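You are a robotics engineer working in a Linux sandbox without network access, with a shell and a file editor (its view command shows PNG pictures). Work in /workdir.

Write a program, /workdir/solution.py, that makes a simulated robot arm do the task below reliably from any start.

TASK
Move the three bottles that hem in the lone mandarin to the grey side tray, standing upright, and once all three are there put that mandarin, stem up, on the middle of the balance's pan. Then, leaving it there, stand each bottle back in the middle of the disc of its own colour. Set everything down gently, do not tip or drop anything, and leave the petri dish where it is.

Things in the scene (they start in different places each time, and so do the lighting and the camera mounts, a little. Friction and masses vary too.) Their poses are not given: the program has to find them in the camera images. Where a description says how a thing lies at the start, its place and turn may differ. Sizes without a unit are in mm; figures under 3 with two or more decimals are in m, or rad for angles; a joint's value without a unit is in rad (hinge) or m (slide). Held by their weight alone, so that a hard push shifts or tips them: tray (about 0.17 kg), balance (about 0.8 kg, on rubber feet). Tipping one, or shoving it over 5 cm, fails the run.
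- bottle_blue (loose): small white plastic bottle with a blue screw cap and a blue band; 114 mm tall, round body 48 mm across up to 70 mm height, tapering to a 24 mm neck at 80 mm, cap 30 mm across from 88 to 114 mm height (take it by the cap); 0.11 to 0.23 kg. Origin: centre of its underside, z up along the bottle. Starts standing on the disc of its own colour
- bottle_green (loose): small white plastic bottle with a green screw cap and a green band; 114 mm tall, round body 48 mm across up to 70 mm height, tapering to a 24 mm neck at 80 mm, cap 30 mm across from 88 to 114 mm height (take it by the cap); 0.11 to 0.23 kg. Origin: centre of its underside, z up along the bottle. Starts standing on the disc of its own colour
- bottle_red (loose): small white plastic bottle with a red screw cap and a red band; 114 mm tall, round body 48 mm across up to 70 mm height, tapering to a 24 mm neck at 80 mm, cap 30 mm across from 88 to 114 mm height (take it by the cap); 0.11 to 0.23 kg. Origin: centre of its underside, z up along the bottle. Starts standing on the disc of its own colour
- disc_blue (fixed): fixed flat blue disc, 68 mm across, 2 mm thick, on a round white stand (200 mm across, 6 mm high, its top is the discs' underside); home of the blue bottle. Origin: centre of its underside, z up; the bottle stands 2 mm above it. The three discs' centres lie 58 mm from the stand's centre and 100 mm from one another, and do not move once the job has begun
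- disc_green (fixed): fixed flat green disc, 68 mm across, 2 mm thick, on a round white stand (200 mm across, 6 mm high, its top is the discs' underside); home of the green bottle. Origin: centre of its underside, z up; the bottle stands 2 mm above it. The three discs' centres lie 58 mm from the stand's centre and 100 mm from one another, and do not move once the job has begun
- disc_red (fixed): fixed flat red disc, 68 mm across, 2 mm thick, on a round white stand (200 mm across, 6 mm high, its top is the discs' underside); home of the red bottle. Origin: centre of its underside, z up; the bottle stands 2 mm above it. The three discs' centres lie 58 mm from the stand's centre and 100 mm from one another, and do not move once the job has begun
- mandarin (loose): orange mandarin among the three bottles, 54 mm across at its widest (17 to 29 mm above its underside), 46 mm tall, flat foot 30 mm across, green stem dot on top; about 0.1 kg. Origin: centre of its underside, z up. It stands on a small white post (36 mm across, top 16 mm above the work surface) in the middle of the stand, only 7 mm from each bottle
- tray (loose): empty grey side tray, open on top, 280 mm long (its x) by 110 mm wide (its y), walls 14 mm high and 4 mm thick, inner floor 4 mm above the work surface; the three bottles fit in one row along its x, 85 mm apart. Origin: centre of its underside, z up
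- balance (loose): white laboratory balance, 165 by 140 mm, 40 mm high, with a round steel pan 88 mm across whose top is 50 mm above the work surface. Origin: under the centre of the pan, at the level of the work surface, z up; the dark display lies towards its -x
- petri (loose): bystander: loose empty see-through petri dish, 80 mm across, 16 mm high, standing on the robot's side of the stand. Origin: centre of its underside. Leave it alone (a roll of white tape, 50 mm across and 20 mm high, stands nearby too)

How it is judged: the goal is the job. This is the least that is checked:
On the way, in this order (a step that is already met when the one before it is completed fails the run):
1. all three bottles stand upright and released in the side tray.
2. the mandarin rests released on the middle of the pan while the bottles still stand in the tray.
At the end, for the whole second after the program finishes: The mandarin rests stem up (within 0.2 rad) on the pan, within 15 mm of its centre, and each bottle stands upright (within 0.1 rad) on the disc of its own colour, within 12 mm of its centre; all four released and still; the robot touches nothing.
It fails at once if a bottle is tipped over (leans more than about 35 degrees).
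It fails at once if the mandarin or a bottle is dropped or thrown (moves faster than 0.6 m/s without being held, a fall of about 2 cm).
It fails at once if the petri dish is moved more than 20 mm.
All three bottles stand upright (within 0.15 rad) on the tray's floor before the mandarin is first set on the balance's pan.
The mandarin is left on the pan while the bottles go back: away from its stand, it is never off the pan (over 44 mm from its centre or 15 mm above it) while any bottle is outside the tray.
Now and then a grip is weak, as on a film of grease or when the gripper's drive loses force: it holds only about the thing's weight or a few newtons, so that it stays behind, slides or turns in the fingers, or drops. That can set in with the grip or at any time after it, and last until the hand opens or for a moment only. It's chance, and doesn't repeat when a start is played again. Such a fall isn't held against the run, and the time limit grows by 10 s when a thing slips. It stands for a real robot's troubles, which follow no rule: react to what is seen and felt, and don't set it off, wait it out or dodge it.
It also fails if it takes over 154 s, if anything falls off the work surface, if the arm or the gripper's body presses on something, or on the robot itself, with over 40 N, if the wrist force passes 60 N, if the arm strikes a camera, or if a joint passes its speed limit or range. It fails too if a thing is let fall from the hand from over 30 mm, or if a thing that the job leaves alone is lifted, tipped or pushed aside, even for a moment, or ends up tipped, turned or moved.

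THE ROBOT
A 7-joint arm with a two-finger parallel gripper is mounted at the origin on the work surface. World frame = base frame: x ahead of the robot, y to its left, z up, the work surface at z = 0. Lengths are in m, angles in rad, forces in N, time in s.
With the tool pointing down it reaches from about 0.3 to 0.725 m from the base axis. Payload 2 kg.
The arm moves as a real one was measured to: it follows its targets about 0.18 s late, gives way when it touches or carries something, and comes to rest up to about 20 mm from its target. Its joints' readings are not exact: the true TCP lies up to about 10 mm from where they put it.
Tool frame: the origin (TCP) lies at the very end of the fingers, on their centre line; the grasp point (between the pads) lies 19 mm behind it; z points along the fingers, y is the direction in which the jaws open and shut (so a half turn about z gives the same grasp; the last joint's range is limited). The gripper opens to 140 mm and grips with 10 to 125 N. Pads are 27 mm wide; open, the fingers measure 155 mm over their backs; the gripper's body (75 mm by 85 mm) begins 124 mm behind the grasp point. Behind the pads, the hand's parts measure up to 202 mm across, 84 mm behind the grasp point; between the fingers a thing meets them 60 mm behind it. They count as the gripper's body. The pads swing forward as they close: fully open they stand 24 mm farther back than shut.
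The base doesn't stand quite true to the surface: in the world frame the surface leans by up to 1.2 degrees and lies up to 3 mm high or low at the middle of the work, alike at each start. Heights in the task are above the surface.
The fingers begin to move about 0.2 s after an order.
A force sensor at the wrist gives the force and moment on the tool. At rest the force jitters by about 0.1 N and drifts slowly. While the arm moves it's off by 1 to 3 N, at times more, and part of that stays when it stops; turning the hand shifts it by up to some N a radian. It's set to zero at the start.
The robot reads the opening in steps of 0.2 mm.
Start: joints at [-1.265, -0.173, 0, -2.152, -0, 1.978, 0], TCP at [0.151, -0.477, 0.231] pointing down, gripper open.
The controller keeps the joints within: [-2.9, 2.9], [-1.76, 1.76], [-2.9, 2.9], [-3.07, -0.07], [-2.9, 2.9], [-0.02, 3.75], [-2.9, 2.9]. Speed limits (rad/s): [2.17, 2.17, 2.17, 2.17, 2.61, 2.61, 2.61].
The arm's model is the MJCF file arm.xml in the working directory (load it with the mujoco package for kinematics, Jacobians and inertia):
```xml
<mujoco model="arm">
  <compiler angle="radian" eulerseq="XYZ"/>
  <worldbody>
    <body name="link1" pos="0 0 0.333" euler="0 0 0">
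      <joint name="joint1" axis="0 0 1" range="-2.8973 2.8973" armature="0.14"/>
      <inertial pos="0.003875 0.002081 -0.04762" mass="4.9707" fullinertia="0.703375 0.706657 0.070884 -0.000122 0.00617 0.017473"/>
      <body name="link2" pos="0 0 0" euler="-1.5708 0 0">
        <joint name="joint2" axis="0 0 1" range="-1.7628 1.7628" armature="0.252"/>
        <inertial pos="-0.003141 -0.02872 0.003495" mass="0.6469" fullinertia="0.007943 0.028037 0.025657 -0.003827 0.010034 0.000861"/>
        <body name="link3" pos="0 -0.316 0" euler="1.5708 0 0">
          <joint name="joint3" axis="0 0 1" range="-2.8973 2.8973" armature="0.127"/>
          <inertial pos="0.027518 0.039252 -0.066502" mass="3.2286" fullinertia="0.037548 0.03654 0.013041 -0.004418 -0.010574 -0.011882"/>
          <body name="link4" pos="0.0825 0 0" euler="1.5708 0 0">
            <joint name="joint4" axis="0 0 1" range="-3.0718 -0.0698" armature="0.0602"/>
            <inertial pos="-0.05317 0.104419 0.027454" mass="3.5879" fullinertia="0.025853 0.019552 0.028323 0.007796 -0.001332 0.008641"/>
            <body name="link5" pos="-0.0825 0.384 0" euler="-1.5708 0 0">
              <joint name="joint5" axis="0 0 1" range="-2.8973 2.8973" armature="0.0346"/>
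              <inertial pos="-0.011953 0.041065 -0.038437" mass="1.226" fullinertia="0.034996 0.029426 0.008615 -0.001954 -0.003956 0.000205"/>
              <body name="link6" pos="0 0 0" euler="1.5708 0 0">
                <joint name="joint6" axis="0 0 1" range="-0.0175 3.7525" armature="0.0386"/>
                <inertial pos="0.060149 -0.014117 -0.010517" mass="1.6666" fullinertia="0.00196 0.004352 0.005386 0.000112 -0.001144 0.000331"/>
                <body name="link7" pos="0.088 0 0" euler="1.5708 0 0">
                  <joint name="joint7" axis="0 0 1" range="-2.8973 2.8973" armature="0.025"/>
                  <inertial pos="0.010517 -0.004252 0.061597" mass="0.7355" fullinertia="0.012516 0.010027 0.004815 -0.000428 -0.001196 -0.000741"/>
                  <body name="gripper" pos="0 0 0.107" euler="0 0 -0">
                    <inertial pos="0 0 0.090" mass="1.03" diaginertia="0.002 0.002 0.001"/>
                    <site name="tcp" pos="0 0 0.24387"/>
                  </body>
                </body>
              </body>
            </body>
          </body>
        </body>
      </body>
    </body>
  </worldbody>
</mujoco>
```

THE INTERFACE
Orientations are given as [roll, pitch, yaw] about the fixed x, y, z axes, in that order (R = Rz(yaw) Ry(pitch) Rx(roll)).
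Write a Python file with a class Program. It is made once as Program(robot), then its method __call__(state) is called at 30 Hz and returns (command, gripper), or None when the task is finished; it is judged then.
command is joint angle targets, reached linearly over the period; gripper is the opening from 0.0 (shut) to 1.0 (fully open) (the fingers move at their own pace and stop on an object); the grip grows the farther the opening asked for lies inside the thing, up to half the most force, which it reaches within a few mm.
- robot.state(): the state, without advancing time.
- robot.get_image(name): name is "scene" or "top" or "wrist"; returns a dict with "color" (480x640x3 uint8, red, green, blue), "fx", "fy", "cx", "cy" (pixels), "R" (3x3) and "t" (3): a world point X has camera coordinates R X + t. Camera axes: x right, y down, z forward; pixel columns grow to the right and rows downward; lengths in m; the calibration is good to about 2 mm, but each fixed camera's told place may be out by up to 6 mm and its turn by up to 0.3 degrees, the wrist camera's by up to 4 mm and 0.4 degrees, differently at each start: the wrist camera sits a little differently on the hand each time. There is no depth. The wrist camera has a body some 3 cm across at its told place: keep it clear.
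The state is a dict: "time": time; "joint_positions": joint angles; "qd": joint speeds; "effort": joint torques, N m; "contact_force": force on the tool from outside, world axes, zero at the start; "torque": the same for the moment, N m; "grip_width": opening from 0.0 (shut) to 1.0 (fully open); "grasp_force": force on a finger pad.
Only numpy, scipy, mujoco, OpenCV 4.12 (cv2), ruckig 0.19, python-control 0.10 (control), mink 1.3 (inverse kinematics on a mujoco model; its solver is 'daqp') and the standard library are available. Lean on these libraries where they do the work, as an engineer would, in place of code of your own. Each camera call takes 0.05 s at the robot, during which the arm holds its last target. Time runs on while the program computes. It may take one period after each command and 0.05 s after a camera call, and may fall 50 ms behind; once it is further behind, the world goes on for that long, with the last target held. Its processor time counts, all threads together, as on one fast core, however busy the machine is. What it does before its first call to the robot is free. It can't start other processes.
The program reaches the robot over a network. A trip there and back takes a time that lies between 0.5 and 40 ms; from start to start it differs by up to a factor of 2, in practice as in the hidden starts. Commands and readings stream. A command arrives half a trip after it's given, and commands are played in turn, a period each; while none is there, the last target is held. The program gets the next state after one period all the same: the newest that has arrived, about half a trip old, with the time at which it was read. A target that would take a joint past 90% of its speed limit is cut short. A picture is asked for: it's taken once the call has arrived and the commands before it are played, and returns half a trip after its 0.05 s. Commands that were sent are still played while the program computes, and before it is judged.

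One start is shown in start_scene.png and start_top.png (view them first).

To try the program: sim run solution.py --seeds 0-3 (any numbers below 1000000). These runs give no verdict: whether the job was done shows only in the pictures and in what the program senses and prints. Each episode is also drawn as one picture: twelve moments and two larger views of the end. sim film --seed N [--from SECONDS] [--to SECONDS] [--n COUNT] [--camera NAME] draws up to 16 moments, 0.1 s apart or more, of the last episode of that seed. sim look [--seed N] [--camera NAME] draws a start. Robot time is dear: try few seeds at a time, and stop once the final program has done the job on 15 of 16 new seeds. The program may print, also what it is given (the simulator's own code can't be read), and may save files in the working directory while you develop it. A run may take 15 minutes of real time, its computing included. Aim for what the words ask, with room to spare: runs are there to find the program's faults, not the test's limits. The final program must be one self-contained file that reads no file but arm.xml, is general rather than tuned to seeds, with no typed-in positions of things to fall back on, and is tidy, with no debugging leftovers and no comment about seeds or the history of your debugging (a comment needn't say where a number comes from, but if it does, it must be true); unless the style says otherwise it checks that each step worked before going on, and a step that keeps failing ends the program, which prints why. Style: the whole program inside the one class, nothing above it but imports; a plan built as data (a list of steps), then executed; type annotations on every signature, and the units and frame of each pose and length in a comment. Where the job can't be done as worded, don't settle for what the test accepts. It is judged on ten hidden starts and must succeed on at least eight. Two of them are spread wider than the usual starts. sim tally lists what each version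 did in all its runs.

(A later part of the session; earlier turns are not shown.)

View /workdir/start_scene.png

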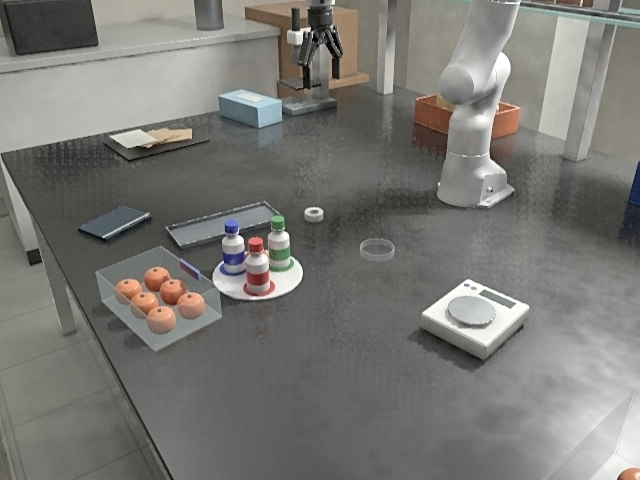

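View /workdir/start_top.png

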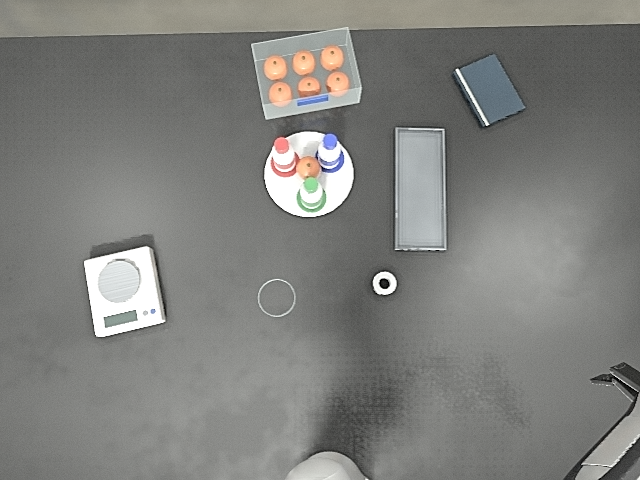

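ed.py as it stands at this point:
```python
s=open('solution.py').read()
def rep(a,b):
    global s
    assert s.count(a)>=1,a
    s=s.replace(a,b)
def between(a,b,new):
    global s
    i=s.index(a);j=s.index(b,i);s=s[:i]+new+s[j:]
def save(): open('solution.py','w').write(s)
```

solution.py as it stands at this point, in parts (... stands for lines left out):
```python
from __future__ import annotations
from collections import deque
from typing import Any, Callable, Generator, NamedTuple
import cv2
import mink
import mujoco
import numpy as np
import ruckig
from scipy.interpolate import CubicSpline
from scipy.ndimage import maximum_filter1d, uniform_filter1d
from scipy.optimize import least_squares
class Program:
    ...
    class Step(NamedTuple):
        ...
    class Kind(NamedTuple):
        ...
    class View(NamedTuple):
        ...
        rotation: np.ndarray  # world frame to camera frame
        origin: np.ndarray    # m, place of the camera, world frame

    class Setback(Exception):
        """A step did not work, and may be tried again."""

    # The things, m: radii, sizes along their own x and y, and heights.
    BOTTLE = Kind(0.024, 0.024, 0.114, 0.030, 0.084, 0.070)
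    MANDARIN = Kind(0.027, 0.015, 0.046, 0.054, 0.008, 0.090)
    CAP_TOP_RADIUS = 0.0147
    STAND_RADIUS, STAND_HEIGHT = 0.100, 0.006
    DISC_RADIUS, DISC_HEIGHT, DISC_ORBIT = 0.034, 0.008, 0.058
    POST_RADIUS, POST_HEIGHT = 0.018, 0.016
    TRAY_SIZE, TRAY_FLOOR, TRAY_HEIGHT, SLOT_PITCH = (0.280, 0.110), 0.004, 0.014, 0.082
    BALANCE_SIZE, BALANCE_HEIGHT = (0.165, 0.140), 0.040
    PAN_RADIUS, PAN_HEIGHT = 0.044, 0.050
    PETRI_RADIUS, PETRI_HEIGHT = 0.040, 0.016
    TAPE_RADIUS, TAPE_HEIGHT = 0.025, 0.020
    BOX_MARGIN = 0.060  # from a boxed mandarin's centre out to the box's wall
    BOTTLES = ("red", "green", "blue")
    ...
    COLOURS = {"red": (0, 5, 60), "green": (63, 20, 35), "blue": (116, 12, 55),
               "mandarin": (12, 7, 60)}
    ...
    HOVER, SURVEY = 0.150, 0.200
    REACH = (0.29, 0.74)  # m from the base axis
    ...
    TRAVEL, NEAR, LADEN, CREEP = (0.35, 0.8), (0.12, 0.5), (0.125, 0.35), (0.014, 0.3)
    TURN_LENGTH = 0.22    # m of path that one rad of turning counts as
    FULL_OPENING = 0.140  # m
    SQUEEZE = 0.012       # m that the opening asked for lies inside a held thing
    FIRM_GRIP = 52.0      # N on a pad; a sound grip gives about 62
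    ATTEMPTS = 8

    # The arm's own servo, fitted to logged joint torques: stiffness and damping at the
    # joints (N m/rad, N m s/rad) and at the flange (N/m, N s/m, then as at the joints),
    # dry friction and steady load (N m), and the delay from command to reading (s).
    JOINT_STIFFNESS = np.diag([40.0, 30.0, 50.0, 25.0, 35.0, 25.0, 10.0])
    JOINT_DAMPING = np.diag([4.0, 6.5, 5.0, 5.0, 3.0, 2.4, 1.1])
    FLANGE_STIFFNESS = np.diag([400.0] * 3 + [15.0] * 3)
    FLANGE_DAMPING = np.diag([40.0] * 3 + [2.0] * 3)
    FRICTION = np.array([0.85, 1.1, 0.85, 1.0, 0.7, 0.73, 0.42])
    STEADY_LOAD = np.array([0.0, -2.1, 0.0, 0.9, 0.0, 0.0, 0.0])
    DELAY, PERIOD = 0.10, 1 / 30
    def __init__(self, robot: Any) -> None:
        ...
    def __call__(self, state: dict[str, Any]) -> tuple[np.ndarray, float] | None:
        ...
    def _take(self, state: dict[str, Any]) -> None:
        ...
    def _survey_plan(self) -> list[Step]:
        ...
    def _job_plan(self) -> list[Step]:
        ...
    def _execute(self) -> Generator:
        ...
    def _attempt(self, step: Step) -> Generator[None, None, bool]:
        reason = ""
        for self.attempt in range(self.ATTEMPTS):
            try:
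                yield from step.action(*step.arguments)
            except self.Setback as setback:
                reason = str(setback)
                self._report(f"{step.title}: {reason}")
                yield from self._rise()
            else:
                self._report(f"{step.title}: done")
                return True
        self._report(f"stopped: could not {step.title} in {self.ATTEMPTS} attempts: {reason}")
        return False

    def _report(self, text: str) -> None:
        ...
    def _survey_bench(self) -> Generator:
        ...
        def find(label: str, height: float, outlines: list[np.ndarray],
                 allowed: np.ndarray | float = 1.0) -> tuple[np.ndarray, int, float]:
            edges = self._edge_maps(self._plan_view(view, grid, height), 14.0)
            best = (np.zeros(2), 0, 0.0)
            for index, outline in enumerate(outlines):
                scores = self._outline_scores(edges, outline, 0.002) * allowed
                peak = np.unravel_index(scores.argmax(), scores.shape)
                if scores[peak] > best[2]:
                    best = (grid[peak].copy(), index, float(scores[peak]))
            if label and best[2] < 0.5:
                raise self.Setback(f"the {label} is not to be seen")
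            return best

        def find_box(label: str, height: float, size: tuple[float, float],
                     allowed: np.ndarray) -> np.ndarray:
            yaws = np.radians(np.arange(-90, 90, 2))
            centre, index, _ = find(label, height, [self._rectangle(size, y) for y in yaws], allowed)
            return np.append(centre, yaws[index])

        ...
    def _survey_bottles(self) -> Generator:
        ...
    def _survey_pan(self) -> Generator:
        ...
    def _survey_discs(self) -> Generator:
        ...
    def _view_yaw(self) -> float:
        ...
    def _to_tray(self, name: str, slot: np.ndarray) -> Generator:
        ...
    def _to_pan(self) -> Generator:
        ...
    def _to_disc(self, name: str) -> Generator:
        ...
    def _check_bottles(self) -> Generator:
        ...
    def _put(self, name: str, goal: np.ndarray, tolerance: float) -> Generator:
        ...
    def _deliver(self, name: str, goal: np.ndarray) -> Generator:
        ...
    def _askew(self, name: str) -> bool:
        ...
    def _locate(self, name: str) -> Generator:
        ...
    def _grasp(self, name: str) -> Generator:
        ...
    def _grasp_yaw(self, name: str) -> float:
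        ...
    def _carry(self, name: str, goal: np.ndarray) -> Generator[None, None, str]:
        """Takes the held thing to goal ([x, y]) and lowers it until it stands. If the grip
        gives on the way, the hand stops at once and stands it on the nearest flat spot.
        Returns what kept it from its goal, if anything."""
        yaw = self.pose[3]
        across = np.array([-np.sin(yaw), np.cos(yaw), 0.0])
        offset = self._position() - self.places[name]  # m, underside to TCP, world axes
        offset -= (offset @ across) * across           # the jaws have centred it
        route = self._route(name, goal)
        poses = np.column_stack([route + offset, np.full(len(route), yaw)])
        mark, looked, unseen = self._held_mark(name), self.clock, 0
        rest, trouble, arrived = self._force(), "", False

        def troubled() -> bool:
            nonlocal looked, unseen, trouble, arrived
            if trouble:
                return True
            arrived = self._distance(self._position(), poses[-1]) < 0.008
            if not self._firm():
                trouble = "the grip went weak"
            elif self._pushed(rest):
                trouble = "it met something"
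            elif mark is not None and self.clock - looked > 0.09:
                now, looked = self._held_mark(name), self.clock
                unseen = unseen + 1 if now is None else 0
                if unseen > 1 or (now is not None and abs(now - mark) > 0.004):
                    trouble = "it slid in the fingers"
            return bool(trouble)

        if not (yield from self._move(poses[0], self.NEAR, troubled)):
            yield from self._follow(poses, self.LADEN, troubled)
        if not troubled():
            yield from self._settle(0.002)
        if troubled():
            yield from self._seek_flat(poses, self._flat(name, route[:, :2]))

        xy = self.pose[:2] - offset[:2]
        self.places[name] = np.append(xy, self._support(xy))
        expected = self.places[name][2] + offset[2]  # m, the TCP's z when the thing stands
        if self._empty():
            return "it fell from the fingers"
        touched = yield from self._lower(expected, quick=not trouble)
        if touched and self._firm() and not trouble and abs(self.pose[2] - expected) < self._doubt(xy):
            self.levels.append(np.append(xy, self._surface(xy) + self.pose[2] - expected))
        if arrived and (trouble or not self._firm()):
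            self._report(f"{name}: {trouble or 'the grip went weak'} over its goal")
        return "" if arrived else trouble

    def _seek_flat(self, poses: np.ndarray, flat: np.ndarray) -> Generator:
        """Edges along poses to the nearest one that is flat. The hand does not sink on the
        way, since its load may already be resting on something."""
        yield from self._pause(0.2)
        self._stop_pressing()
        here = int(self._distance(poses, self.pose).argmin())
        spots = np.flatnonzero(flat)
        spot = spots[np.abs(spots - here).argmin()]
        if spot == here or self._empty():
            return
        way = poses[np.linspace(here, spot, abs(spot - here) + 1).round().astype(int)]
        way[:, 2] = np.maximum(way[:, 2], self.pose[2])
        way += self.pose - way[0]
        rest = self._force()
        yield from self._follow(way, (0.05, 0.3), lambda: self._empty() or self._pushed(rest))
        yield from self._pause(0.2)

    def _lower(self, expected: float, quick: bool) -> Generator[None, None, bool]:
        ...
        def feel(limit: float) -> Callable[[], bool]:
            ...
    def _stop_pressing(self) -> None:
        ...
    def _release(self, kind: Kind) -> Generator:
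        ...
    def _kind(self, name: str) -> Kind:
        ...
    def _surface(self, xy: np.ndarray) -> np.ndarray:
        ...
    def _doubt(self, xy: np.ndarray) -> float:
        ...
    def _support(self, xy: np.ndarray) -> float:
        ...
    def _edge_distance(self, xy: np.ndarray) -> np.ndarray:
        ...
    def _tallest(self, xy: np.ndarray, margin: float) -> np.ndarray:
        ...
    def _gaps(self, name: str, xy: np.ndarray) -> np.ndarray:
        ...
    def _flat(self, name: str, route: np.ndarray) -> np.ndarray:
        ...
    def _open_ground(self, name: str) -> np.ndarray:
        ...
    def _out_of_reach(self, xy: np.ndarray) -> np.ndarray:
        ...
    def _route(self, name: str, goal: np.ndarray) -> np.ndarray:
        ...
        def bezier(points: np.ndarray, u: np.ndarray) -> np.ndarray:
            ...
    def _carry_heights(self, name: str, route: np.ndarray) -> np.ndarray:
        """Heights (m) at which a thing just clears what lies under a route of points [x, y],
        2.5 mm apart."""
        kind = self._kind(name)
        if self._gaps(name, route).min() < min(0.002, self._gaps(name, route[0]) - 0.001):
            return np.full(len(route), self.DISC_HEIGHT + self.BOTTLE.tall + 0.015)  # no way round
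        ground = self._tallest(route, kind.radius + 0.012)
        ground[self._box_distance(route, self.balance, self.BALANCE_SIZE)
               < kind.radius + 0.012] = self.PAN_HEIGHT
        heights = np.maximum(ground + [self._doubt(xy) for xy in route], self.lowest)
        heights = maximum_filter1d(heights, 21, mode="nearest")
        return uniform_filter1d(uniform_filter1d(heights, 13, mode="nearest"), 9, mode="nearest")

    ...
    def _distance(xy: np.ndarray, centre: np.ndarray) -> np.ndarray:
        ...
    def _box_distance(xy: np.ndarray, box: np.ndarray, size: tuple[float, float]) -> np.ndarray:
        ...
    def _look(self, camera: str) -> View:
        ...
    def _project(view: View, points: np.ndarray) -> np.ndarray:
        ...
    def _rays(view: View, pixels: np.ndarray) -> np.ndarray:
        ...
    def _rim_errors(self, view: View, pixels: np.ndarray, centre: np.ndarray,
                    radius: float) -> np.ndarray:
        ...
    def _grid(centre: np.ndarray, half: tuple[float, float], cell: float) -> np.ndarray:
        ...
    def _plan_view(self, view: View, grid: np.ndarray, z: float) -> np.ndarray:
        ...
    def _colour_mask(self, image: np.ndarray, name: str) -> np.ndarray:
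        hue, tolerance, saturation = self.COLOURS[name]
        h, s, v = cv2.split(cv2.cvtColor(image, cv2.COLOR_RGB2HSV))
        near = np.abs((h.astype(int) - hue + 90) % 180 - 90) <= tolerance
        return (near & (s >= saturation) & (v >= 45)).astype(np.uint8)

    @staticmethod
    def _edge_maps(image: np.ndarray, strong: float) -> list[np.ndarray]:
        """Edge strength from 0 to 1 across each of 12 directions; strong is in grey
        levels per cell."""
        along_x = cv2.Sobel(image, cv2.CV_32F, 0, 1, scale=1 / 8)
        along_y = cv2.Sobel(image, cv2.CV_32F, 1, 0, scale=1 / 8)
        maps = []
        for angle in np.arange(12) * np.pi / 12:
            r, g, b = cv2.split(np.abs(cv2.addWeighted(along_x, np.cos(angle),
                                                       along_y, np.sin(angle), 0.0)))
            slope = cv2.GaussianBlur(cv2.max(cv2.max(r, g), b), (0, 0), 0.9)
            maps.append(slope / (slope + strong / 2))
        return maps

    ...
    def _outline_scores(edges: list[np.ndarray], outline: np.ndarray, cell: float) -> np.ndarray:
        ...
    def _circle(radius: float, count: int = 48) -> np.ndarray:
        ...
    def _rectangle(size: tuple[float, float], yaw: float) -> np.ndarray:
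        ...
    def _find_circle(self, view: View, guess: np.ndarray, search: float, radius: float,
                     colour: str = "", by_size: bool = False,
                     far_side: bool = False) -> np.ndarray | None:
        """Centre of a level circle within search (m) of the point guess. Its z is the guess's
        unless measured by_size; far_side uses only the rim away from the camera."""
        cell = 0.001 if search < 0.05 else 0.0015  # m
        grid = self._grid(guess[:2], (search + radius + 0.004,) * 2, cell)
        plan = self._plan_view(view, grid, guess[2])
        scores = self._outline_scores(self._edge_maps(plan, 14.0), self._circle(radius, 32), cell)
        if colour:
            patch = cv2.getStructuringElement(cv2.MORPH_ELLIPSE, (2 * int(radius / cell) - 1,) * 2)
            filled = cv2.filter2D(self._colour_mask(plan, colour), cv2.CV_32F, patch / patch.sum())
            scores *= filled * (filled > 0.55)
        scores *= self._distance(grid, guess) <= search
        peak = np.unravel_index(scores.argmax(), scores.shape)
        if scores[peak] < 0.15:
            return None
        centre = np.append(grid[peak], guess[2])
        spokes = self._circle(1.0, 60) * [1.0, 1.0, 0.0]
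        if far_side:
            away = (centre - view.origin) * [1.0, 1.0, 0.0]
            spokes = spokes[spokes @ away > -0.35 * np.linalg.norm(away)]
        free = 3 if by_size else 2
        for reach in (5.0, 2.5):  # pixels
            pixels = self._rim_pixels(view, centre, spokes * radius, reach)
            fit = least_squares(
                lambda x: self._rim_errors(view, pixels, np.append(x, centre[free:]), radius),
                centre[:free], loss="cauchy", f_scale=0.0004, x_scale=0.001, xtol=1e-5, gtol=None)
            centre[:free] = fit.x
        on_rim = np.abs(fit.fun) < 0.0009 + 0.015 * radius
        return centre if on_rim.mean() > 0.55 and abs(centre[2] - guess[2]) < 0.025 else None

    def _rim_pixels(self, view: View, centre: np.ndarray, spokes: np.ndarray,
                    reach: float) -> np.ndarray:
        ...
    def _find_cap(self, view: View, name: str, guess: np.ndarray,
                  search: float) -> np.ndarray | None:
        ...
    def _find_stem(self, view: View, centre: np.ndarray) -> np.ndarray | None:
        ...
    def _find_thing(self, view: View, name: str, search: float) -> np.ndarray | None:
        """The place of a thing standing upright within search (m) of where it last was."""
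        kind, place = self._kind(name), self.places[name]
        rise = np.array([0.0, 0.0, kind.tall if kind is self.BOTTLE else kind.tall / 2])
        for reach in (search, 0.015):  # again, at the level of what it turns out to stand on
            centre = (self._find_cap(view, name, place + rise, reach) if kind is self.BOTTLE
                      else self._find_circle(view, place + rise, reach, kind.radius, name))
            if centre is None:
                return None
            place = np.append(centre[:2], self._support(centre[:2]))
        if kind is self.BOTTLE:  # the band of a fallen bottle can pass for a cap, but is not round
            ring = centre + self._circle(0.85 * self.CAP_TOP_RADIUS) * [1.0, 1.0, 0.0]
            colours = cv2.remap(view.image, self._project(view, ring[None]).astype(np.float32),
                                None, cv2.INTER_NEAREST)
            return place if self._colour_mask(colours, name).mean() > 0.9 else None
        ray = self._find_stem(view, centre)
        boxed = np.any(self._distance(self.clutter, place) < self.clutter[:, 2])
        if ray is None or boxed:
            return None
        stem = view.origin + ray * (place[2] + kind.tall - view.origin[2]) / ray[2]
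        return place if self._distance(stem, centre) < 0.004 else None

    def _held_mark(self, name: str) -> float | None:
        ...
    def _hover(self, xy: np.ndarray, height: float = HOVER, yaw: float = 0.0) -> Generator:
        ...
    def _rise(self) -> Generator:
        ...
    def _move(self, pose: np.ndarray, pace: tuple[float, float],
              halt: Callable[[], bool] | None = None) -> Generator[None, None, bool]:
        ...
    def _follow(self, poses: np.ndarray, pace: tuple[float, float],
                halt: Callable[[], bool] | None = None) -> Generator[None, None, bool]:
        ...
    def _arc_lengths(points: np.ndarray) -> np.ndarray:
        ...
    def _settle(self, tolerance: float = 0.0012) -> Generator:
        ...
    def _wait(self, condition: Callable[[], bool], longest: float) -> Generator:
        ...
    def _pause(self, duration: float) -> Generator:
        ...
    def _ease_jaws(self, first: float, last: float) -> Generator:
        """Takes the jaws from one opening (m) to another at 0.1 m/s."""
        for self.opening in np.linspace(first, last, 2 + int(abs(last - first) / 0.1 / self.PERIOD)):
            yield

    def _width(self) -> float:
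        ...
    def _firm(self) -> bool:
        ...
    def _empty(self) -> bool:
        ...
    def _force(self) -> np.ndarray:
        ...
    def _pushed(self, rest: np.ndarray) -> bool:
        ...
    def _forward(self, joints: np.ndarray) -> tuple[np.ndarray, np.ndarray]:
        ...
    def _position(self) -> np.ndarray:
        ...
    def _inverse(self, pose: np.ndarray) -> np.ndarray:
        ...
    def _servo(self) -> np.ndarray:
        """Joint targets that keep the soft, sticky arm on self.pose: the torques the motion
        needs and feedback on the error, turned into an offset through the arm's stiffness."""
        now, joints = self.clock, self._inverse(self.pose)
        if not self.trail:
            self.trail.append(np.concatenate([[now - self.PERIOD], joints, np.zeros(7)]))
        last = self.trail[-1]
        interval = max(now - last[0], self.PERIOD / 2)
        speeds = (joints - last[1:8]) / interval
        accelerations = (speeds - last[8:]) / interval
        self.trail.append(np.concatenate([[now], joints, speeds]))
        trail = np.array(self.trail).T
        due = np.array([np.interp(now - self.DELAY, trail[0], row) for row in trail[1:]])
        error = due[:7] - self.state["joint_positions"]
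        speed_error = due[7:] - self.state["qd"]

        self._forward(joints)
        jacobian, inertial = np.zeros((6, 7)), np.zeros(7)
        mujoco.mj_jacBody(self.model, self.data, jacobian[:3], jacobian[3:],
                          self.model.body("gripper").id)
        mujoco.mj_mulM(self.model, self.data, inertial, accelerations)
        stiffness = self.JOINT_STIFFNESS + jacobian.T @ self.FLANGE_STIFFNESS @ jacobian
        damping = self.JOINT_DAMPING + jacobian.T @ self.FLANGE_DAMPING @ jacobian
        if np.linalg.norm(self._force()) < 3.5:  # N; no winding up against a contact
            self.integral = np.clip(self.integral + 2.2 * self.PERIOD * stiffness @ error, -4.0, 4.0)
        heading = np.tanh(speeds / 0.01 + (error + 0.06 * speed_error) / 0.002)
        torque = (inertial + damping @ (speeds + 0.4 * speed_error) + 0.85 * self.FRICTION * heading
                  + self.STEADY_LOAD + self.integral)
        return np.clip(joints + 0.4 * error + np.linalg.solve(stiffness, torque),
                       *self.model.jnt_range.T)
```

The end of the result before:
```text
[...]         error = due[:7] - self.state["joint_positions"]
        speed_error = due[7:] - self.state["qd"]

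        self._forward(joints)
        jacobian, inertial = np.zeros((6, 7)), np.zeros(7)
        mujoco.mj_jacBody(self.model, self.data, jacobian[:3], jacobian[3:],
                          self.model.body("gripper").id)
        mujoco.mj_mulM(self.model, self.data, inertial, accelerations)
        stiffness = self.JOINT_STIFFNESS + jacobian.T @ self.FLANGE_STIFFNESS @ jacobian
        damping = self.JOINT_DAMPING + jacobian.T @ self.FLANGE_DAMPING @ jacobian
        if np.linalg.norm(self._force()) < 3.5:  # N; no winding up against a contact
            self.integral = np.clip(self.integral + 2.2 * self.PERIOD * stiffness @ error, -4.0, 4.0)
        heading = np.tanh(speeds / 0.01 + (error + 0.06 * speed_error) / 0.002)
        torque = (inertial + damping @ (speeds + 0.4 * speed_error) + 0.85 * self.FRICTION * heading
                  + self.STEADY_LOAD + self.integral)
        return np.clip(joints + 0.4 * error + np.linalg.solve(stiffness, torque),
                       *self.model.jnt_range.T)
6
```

```bash
cd /workdir; python - <<'E'
from ed import *
rep("0.030, 0.084, 0.070","0.030, 0.085, 0.070")
rep('rest, trouble, arrived = self._force(), "", False','rest, trouble, arrived = None, "", False')
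rep("elif self._pushed(rest):","elif rest is not None and self._pushed(rest):")
rep('''            yield from self._follow(poses, self.LADEN, troubled)''','''            rest = self._force()
            yield from self._follow(poses, self.LADEN, troubled)''')
rep('''        return place if self._distance(stem, centre) < 0.004 else None''','''        on_pan = self._distance(place, self.pan) < 0.015  # elsewhere a lean rights itself later
        return place if self._distance(stem, centre) < (0.0045 if on_pan else 0.010) else None''')
rep('''        if self._gaps(name, route).min() < min(0.002, self._gaps(name, route[0]) - 0.001):
''','''        gaps = self._gaps(name, route)
        if gaps.min() < min(0.003, gaps[0], gaps[-1]) - 0.001:
''')
rep('''    # The arm's own servo, fitted to logged joint torques: stiffness and damping at the''','''    # An approximate model of the arm's own servo: stiffness and damping at the''')
rep('''self._edge_maps(self._plan_view(view, grid, height), 14.0)''','''self._edge_maps(self._plan_view(view, grid, height))''')
rep("self._edge_maps(plan, 14.0)","self._edge_maps(plan)");rep("image: np.ndarray, strong: float)","image: np.ndarray)")
rep('''across each of 12 directions; strong is in grey
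        levels per cell."""''','''across each of 12 directions. It is 0.5 where the colour
        changes by 7 levels a cell."""''');rep("slope + strong / 2","slope + 7.0")
rep('''                 allowed: np.ndarray | float = 1.0) -> tuple[np.ndarray, int, float]:
''','''                 allowed: np.ndarray | float = 1.0) -> tuple[np.ndarray, int, float]:
            """Centre [x, y], index and score of the outline that fits best at a height (m).
            A thing with a label has to fit well."""
''')
rep('''            centre, index, _ = find(label, height, [self._rectangle(size, y) for y in yaws], allowed)
''','''            outlines = [self._rectangle(size, yaw) for yaw in yaws]
            centre, index, _ = find(label, height, outlines, allowed)
''')
rep('''            self.integral = np.clip(self.integral + 2.2 * self.PERIOD * stiffness @ error, -4.0, 4.0)
''','''            self.integral += 2.2 * self.PERIOD * stiffness @ error
            self.integral = np.clip(self.integral, -4.0, 4.0)
''')
rep('''        for self.opening in np.linspace(first, last, 2 + int(abs(last - first) / 0.1 / self.PERIOD)):
''','''        for opening in np.linspace(first, last, 2 + int(abs(last - first) / 0.1 / self.PERIOD)):
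            self.opening = float(opening)
''')
rep('''        for self.attempt in range(self.ATTEMPTS):
''','''        for attempt in range(self.ATTEMPTS):
            self.attempt = attempt
''')
save()
E
sed -n 285,690p solution.py; awk 'length>100{print FILENAME":"NR": "$0}' solution.py
```

```text
        self.places["mandarin"] = self.levels[0] + [0.0, 0.0, self.POST_HEIGHT]

    def _survey_pan(self) -> Generator:
        self.opening = self.FULL_OPENING
        yield from self._hover(self.pan, self.HOVER, self._view_yaw())
        guess = np.append(self.pan, self._surface(self.pan) + self.PAN_HEIGHT)
        centre = self._find_circle(self._look("wrist"), guess, 0.025, self.PAN_RADIUS)
        if centre is None:
            raise self.Setback("the pan is not to be seen")
        self.balance[:2] += centre[:2] - self.pan
        self.pan = centre[:2]

    def _survey_discs(self) -> Generator:
        """Measures each disc, now bare, round the spot where its bottle stood."""
        self.opening = self.FULL_OPENING
        yield from self._hover(self.stand, self.HOVER, self._view_yaw())
        view = self._look("wrist")
        for name, xy in self.discs.items():
            guess = np.append(xy, self._surface(xy) + self.DISC_HEIGHT)
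            disc = self._find_circle(view, guess, 0.012, self.DISC_RADIUS)
            if disc is None or abs(self._distance(disc, self.stand) - self.DISC_ORBIT) > 0.006:
                raise self.Setback(f"the {name} disc is not to be seen")
            xy[:] = disc[:2]

    def _view_yaw(self) -> float:
        """Each new attempt looks from another side, in case glare was the trouble."""
        return (0.0, 1.0, -0.7)[self.attempt % 3]

    def _to_tray(self, name: str, slot: np.ndarray) -> Generator:
        yield from self._put(name, slot, 0.014)

    def _to_pan(self) -> Generator:
        yield from self._put("mandarin", self.pan, 0.008)

    def _to_disc(self, name: str) -> Generator:
        yield from self._put(name, self.discs[name], 0.007)

    def _check_bottles(self) -> Generator:
        """One last view of all three; a bottle that is off its disc is set right."""
        self.opening = self.FULL_OPENING
        yield from self._hover(self.stand, self.SURVEY)
        view = self._look("wrist")
        for name in self.BOTTLES:
            place = self._find_thing(view, name, 0.03)
            if place is None or self._distance(place, self.discs[name]) > 0.009:
                yield from self._to_disc(name)

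    # ------------------------------------------------------------------ handling a thing

    def _put(self, name: str, goal: np.ndarray, tolerance: float) -> Generator:
        """Stands a thing within tolerance (m) of goal ([x, y]), and sees that it is there.
        A thing that slipped on the way is taken again wherever it is: it may lean on an edge."""
        yield from self._locate(name)
        yield from self._grasp(name)
        if self._askew(name):  # let go on open ground, it rocks upright
            yield from self._deliver(name, self._open_ground(name))
            raise self.Setback("it was askew in the fingers")
        yield from self._deliver(name, goal)
        yield from self._locate(name)
        miss = self._distance(self.places[name], goal)
        if miss > tolerance:
            raise self.Setback(f"it stands {miss * 1000:.0f} mm from its goal")

    def _deliver(self, name: str, goal: np.ndarray) -> Generator:
        trouble = yield from self._carry(name, goal)
        yield from self._release(self._kind(name))
        if trouble:
            raise self.Setback(trouble)

    def _askew(self, name: str) -> bool:
        """A cap held square sinks about 3.5 mm into the pads; one held aslant is wider."""
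        return name != "mandarin" and self._width() > self.BOTTLE.grip_width - 0.0012

    def _locate(self, name: str) -> Generator:
        """Measures the place of a thing that stands upright, from farther off if need be."""
        for height, yaw, opening, search in (
                (self.HOVER, 0.0, self._kind(name).opening, 0.04),
                (self.SURVEY, (1.2, -1.2)[self.attempt % 2], self.FULL_OPENING, 0.16)):
            self.opening = opening
            yield from self._hover(self.places[name][:2], height, yaw)
            place = self._find_thing(self._look("wrist"), name, search)
            if place is not None:
                self.places[name] = place
                return
        raise self.Setback("it is not to be seen standing upright")

    def _grasp(self, name: str) -> Generator:
        kind, yaw = self._kind(name), self._grasp_yaw(name)
        self.opening = kind.opening
        if self._distance(self.pose, self.places[name]) > 0.010 or abs(self.pose[3] - yaw) > 0.01:
            yield from self._hover(self.places[name][:2], self.HOVER, yaw)
            place = self._find_thing(self._look("wrist"), name, 0.02)
            self.places[name] = self.places[name] if place is None else place
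        pose, rest = np.append(self.places[name] + [0.0, 0.0, kind.tcp_height], yaw), self._force()
        if (yield from self._move(pose, self.NEAR, lambda: self._pushed(rest))):
            raise self.Setback("the fingers met something on the way down")
        yield from self._settle()
        yield from self._ease_jaws(kind.grip_width + 0.016, kind.grip_width - self.SQUEEZE)
        yield from self._wait(self._firm, 0.7)
        yield from self._pause(0.1)
        if not (self._firm() and -0.008 < self._width() - kind.grip_width < 0.007):
            report = f"{self._width() * 1000:.0f} mm, {self.state['grasp_force']:.0f} N"
            yield from self._release(kind)
            raise self.Setback(f"the grip is poor ({report})")

    def _grasp_yaw(self, name: str) -> float:
        """The least turn of the hand that leaves the fingers room beside a thing. Unturned,
        the jaws face across the bench, the way things are carried, and so hold them upright."""
        kind, place = self._kind(name), self.places[name]
        yaws = np.array([0, 1, -1, 2, -2, 3, -3, 4]) * np.pi / 8
        spans = np.outer([-1, 1], [kind.grip_width / 2 + 0.004, kind.opening / 2]).ravel()  # m
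        tips = place[:2] + spans[:, None, None] * np.column_stack([-np.sin(yaws), np.cos(yaws)])
        heights = self._tallest(tips, 0.017)
        for other in set(self.BOTTLES) - {name}:
            heights += self.BOTTLE.tall * (self._distance(tips, self.places[other]) < 0.036)
        in_the_way = heights - (place[2] - self._surface(place[:2]) + kind.tcp_height + 0.001)
        return float(yaws[np.maximum(in_the_way, 0.0).sum(axis=0).argmin()])

    def _carry(self, name: str, goal: np.ndarray) -> Generator[None, None, str]:
        """Takes the held thing to goal ([x, y]) and lowers it until it stands. If the grip
        gives on the way, the hand stops at once and stands it on the nearest flat spot.
        Returns what kept it from its goal, if anything."""
        yaw = self.pose[3]
        across = np.array([-np.sin(yaw), np.cos(yaw), 0.0])
        offset = self._position() - self.places[name]  # m, underside to TCP, world axes
        offset -= (offset @ across) * across           # the jaws have centred it
        route = self._route(name, goal)
        poses = np.column_stack([route + offset, np.full(len(route), yaw)])
        mark, looked, unseen = self._held_mark(name), self.clock, 0
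        rest, trouble, arrived = None, "", False

        def troubled() -> bool:
            nonlocal looked, unseen, trouble, arrived
            if trouble:
                return True
            arrived = self._distance(self._position(), poses[-1]) < 0.008
            if not self._firm():
                trouble = "the grip went weak"
            elif rest is not None and self._pushed(rest):
                trouble = "it met something"
            elif mark is not None and self.clock - looked > 0.09:
                now, looked = self._held_mark(name), self.clock
                unseen = unseen + 1 if now is None else 0
                if unseen > 1 or (now is not None and abs(now - mark) > 0.004):
                    trouble = "it slid in the fingers"
            return bool(trouble)

        if not (yield from self._move(poses[0], self.NEAR, troubled)):
            rest = self._force()
            yield from self._follow(poses, self.LADEN, troubled)
        if not troubled():
            yield from self._settle(0.002)
        if troubled():
            yield from self._seek_flat(poses, self._flat(name, route[:, :2]))

        xy = self.pose[:2] - offset[:2]
        self.places[name] = np.append(xy, self._support(xy))
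        expected = self.places[name][2] + offset[2]  # m, the TCP's z when the thing stands
        if self._empty():
            return "it fell from the fingers"
        touched = yield from self._lower(expected, quick=not trouble)
        if touched and self._firm() and not trouble and abs(self.pose[2] - expected) < self._doubt(xy):
            self.levels.append(np.append(xy, self._surface(xy) + self.pose[2] - expected))
        if arrived and (trouble or not self._firm()):
            self._report(f"{name}: {trouble or 'the grip went weak'} over its goal")
        return "" if arrived else trouble

    def _seek_flat(self, poses: np.ndarray, flat: np.ndarray) -> Generator:
        """Edges along poses to the nearest one that is flat. The hand does not sink on the
        way, since its load may already be resting on something."""
        yield from self._pause(0.2)
        self._stop_pressing()
        here = int(self._distance(poses, self.pose).argmin())
        spots = np.flatnonzero(flat)
        spot = spots[np.abs(spots - here).argmin()]
        if spot == here or self._empty():
            return
        way = poses[np.linspace(here, spot, abs(spot - here) + 1).round().astype(int)]
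        way[:, 2] = np.maximum(way[:, 2], self.pose[2])
        way += self.pose - way[0]
        rest = self._force()
        yield from self._follow(way, (0.05, 0.3), lambda: self._empty() or self._pushed(rest))
        yield from self._pause(0.2)

    def _lower(self, expected: float, quick: bool) -> Generator[None, None, bool]:
        """Lowers the hand until its load is felt to stand, and returns whether it was.
        expected is the TCP's z then; if quick, only the last of the way is slow."""
        pose, doubt = self.pose.copy(), self._doubt(self.pose[:2])
        rest = min(self._force()[2], 0.0)

        def feel(limit: float) -> Callable[[], bool]:
            return lambda: self._force()[2] - rest > limit or self._empty()

        pose[2] = min(pose[2], expected + doubt + (0.0 if quick else 0.02))
        touched = yield from self._move(pose, (0.06, 0.3), feel(3.5))
        if not touched:
            pose[2] = expected - doubt - (0.008 if self._firm() else 0.0)
            touched = yield from self._move(pose, self.CREEP, feel(2.2))
        self._stop_pressing()
        return touched

    def _stop_pressing(self) -> None:
        self.pose[2] = self._position()[2]
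        self.trail.clear()

    def _release(self, kind: Kind) -> Generator:
        yield from self._ease_jaws(self.opening, kind.grip_width + 0.006)
        self.opening = kind.opening
        yield from self._wait(lambda: self._width() > kind.grip_width + 0.010, 0.8)

    def _kind(self, name: str) -> Kind:
        return self.MANDARIN if name == "mandarin" else self.BOTTLE

    # ------------------------------------------------------------------ the bench's shape

    def _surface(self, xy: np.ndarray) -> np.ndarray:
        """World z of the work surface at xy: a plane through the levels measured so far."""
        if not self.levels:
            return np.zeros(np.shape(xy)[:-1])
        levels = np.array(self.levels)
        middle = levels.mean(axis=0)
        spread = levels - middle
        slope = np.linalg.solve(spread[:, :2].T @ spread[:, :2] + 0.004 * np.eye(2),
                                spread[:, :2].T @ spread[:, 2])
        return middle[2] + (xy - middle[:2]) @ slope

    def _doubt(self, xy: np.ndarray) -> float:
        """How far (m) _surface may be out at xy."""
        return 0.0055 + 0.018 * self._distance(np.array(self.levels), xy).min()

    def _support(self, xy: np.ndarray) -> float:
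        """World z of whatever a thing would stand on at xy."""
        from_stand = self._distance(xy, self.stand)
        height = np.select(
            [from_stand < self.POST_RADIUS, from_stand < self.DISC_ORBIT + self.DISC_RADIUS,
             from_stand < self.STAND_RADIUS, self._distance(xy, self.pan) < self.PAN_RADIUS,
             self._box_distance(xy, self.balance, self.BALANCE_SIZE) < 0.0,
             self._box_distance(xy, self.tray, self.TRAY_SIZE) < 0.0],
            [self.POST_HEIGHT, self.DISC_HEIGHT, self.STAND_HEIGHT, self.PAN_HEIGHT,
             self.BALANCE_HEIGHT, self.TRAY_FLOOR])
        return float(self._surface(xy) + height)

    def _edge_distance(self, xy: np.ndarray) -> np.ndarray:
        """Distance (m) from xy to the nearest step or wall that a thing could topple on."""
        from_stand = self._distance(xy, self.stand)
        return np.min([np.abs(from_stand - self.STAND_RADIUS), from_stand - self.POST_RADIUS,
                       np.abs(self._distance(xy, self.pan) - self.PAN_RADIUS),
                       np.abs(self._box_distance(xy, self.balance, self.BALANCE_SIZE)),
                       np.abs(self._box_distance(xy, self.tray, self.TRAY_SIZE) + 0.002) - 0.002,
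                       *(self._distance(xy, c[:2]) - c[2] for c in self.clutter)], axis=0)

    def _tallest(self, xy: np.ndarray, margin: float) -> np.ndarray:
        """Height (m) of the tallest of the low things within margin (m) of xy."""
        from_stand = self._distance(xy, self.stand)
        from_clutter = np.min([self._distance(xy, c) - c[2] for c in self.clutter], axis=0)
        return np.max([
            self.DISC_HEIGHT * (from_stand - self.STAND_RADIUS < margin),
            self.POST_HEIGHT * (from_stand - self.POST_RADIUS < margin - 0.005),
            self.TRAY_HEIGHT * (self._box_distance(xy, self.tray, self.TRAY_SIZE) < margin),
            self.TAPE_HEIGHT * (from_clutter < margin + 0.006),
            self.BALANCE_HEIGHT * (self._box_distance(xy, self.balance, self.BALANCE_SIZE) < margin),
            self.PAN_HEIGHT * (self._distance(xy, self.pan) - self.PAN_RADIUS < margin)], axis=0)

    def _gaps(self, name: str, xy: np.ndarray) -> np.ndarray:
        """Distance (m) from the side of a thing held at xy to the nearest obstacle."""
        kind = self._kind(name)
        distances = [self._distance(xy, place) - self._kind(other).radius
                     for other, place in self.places.items() if other != name]
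        distances += [self._distance(xy, c) - c[2] for c in self.clutter]
        if kind is self.MANDARIN:  # the fingers stand out beside it
            return np.min(distances, axis=0) - kind.radius - 0.012
        distances.append(self._box_distance(xy, self.balance, self.BALANCE_SIZE))
        return np.min(distances, axis=0) - kind.radius

    def _flat(self, name: str, route: np.ndarray) -> np.ndarray:
        """Which points [x, y] of a route a thing can be stood on and taken from again."""
        flat = ((self._edge_distance(route) > self._kind(name).foot + 0.005)
                & (self._gaps(name, route) > 0.010)
                & (np.abs(self._box_distance(route, self.tray, self.TRAY_SIZE)) > 0.042)
                & (self._box_distance(route, self.balance, self.BALANCE_SIZE) > 0.055))
        flat[[0, -1]] = True
        return flat

    def _open_ground(self, name: str) -> np.ndarray:
        """The nearest [x, y] to a thing that is well clear of all edges and obstacles."""
        xy = self._grid(self.places[name][:2], (0.2, 0.2), 0.01).reshape(-1, 2)
        room = np.minimum(self._edge_distance(xy) - self._kind(name).foot, self._gaps(name, xy))
        return xy[(self._distance(xy, self.places[name]) + 10 * np.maximum(0.04 - room, 0.0)
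                   + 10 * self._out_of_reach(xy)).argmin()]

    def _out_of_reach(self, xy: np.ndarray) -> np.ndarray:
        """How far (m) xy lies outside the ring in which the arm works with ease."""
        radii = np.linalg.norm(xy, axis=-1)
        return np.abs(radii - np.clip(radii, self.REACH[0] + 0.03, self.REACH[1] - 0.02))

    def _route(self, name: str, goal: np.ndarray) -> np.ndarray:
        """Places [x, y, z] for a thing's underside, from above where it stands to above goal:
        the best of a family of Bezier curves, by length, clearance and smoothness."""
        kind, start = self._kind(name), self.places[name][:2]
        handles = self._circle(float(self._distance(start, goal)), 16)[:, :2]
        first = np.vstack([start + k * handles for k in (0.2, 0.4, 0.65, 1.0)])
        last = np.vstack([goal + k * handles for k in (0.25, 0.55)])
        controls = np.array([[start, a, b, goal] for a in first for b in last])

        def bezier(points: np.ndarray, u: np.ndarray) -> np.ndarray:
            return np.column_stack([(1 - u) ** 3, 3 * u * (1 - u) ** 2,
                                    3 * u * u * (1 - u), u ** 3]) @ points

        u = np.linspace(0.0, 1.0, 40)
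        xy = bezier(controls, u)
        legs = np.diff(xy, axis=1)
        lengths = np.linalg.norm(legs, axis=2) + 1e-9
        turns = np.diff(np.unwrap(np.arctan2(legs[..., 1], legs[..., 0]), axis=1), axis=1)
        xy = xy[:, 1:]
        weights = (1.0 + 30.0 * (np.maximum(0.030 - self._gaps(name, xy), 0.0) / 0.030) ** 3
                   + 2.0 * np.clip((kind.foot + 0.008 - self._edge_distance(xy)) / 0.012, 0.0, 1.0)
                   + 500.0 * self._out_of_reach(xy))
        costs = (weights * lengths).sum(axis=1) + 0.002 * (turns ** 2 / lengths[:, 1:]).sum(axis=1)
        marks = np.append(0.0, np.cumsum(lengths[costs.argmin()]))
        even = np.linspace(0.0, marks[-1], 4 + int(marks[-1] / 0.0025))  # m along the curve
        xy = bezier(controls[costs.argmin()], CubicSpline(marks, u)(even))
        return np.column_stack([xy, self._surface(xy) + self._carry_heights(name, xy)])

    def _carry_heights(self, name: str, route: np.ndarray) -> np.ndarray:
        """Heights (m) at which a thing just clears what lies under a route of points [x, y],
        2.5 mm apart."""
        kind = self._kind(name)
        gaps = self._gaps(name, route)
        if gaps.min() < min(0.003, gaps[0], gaps[-1]) - 0.001:
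            return np.full(len(route), self.DISC_HEIGHT + self.BOTTLE.tall + 0.015)  # no way round
        ground = self._tallest(route, kind.radius + 0.012)
        ground[self._box_distance(route, self.balance, self.BALANCE_SIZE)
               < kind.radius + 0.012] = self.PAN_HEIGHT
        heights = np.maximum(ground + [self._doubt(xy) for xy in route], self.lowest)
        heights = maximum_filter1d(heights, 21, mode="nearest")
        return uniform_filter1d(uniform_filter1d(heights, 13, mode="nearest"), 9, mode="nearest")

    @staticmethod
    def _distance(xy: np.ndarray, centre: np.ndarray) -> np.ndarray:
        return np.hypot(xy[..., 0] - centre[0], xy[..., 1] - centre[1])

    @staticmethod
    def _box_distance(xy: np.ndarray, box: np.ndarray, size: tuple[float, float]) -> np.ndarray:
        """Signed distance (m) from xy to a rectangle at [x, y, yaw]; negative inside."""
        cos, sin = np.cos(box[2]), np.sin(box[2])
        beyond = np.abs((xy - box[:2]) @ np.array([[cos, -sin], [sin, cos]])) - np.array(size) / 2
        return np.linalg.norm(np.maximum(beyond, 0.0), axis=-1) + np.minimum(beyond.max(axis=-1), 0.0)

    # ------------------------------------------------------------------ seeing

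    def _look(self, camera: str) -> View:
        shot = self.robot.get_image(camera)
        self._take(self.robot.state())
        matrix = np.array([[shot["fx"], 0, shot["cx"]], [0, shot["fy"], shot["cy"]], [0, 0, 1.0]])
        shift = self.mount_shift if camera == "wrist" else 0.0
        return self.View(shot["color"], matrix, shot["R"], (shift - shot["t"]) @ shot["R"])

    @staticmethod
    def _project(view: View, points: np.ndarray) -> np.ndarray:
        scaled = (points - view.origin) @ (view.matrix @ view.rotation).T
        return scaled[..., :2] / scaled[..., 2:]

    @staticmethod
    def _rays(view: View, pixels: np.ndarray) -> np.ndarray:
        """World directions through pixels."""
        pixels = np.column_stack([pixels, np.ones(len(pixels))])
        return pixels @ np.linalg.inv(view.matrix).T @ view.rotation

    def _rim_errors(self, view: View, pixels: np.ndarray, centre: np.ndarray,
                    radius: float) -> np.ndarray:
        """How far (m) the rays through pixels pass outside a level circle."""
        rays = self._rays(view, pixels)
        points = view.origin + rays * (centre[2] - view.origin[2]) / rays[:, 2:]
        return self._distance(points, centre) - radius

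    @staticmethod
    def _grid(centre: np.ndarray, half: tuple[float, float], cell: float) -> np.ndarray:
        """World [x, y] of each cell of a plan view: x down its rows, y along its columns."""
        axes = [c + np.arange(-round(h / cell), round(h / cell) + 1) * cell
                for c, h in zip(centre, half)]
        return np.stack(np.meshgrid(*axes, indexing="ij"), axis=-1)

    def _plan_view(self, view: View, grid: np.ndarray, z: float) -> np.ndarray:
        """The picture laid on the level plane at world z."""
        points = np.dstack([grid, np.full(grid.shape[:2], z)])
        return cv2.remap(view.image, self._project(view, points).astype(np.float32), None,
                         cv2.INTER_LINEAR, borderMode=cv2.BORDER_REPLICATE)

    def _colour_mask(self, image: np.ndarray, name: str) -> np.ndarray:
        hue, tolerance, saturation = self.COLOURS[name]
        h, s, v = cv2.split(cv2.cvtColor(image, cv2.COLOR_RGB2HSV))
        near = np.abs((h.astype(int) - hue + 90) % 180 - 90) <= tolerance
        return (near & (s >= saturation) & (v >= 45)).astype(np.uint8)

    @staticmethod
    def _edge_maps(image: np.ndarray) -> list[np.ndarray]:
        """Edge strength from 0 to 1 across each of 12 directions. It is 0.5 where the colour
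        changes by 7 levels a cell."""
        along_x = cv2.Sobel(image, cv2.CV_32F, 0, 1, scale=1 / 8)
        along_y = cv2.Sobel(image, cv2.CV_32F, 1, 0, scale=1 / 8)
        maps = []
        for angle in np.arange(12) * np.pi / 12:
            r, g, b = cv2.split(np.abs(cv2.addWeighted(along_x, np.cos(angle),
                                                       along_y, np.sin(angle), 0.0)))
            slope = cv2.GaussianBlur(cv2.max(cv2.max(r, g), b), (0, 0), 0.9)
            maps.append(slope / (slope + 7.0))
solution.py:446:         if touched and self._firm() and not trouble and abs(self.pose[2] - expected) < self._doubt(xy):
solution.py:545:             self.BALANCE_HEIGHT * (self._box_distance(xy, self.balance, self.BALANCE_SIZE) < margin),
solution.py:631:         return np.linalg.norm(np.maximum(beyond, 0.0), axis=-1) + np.minimum(beyond.max(axis=-1), 0.0)
```

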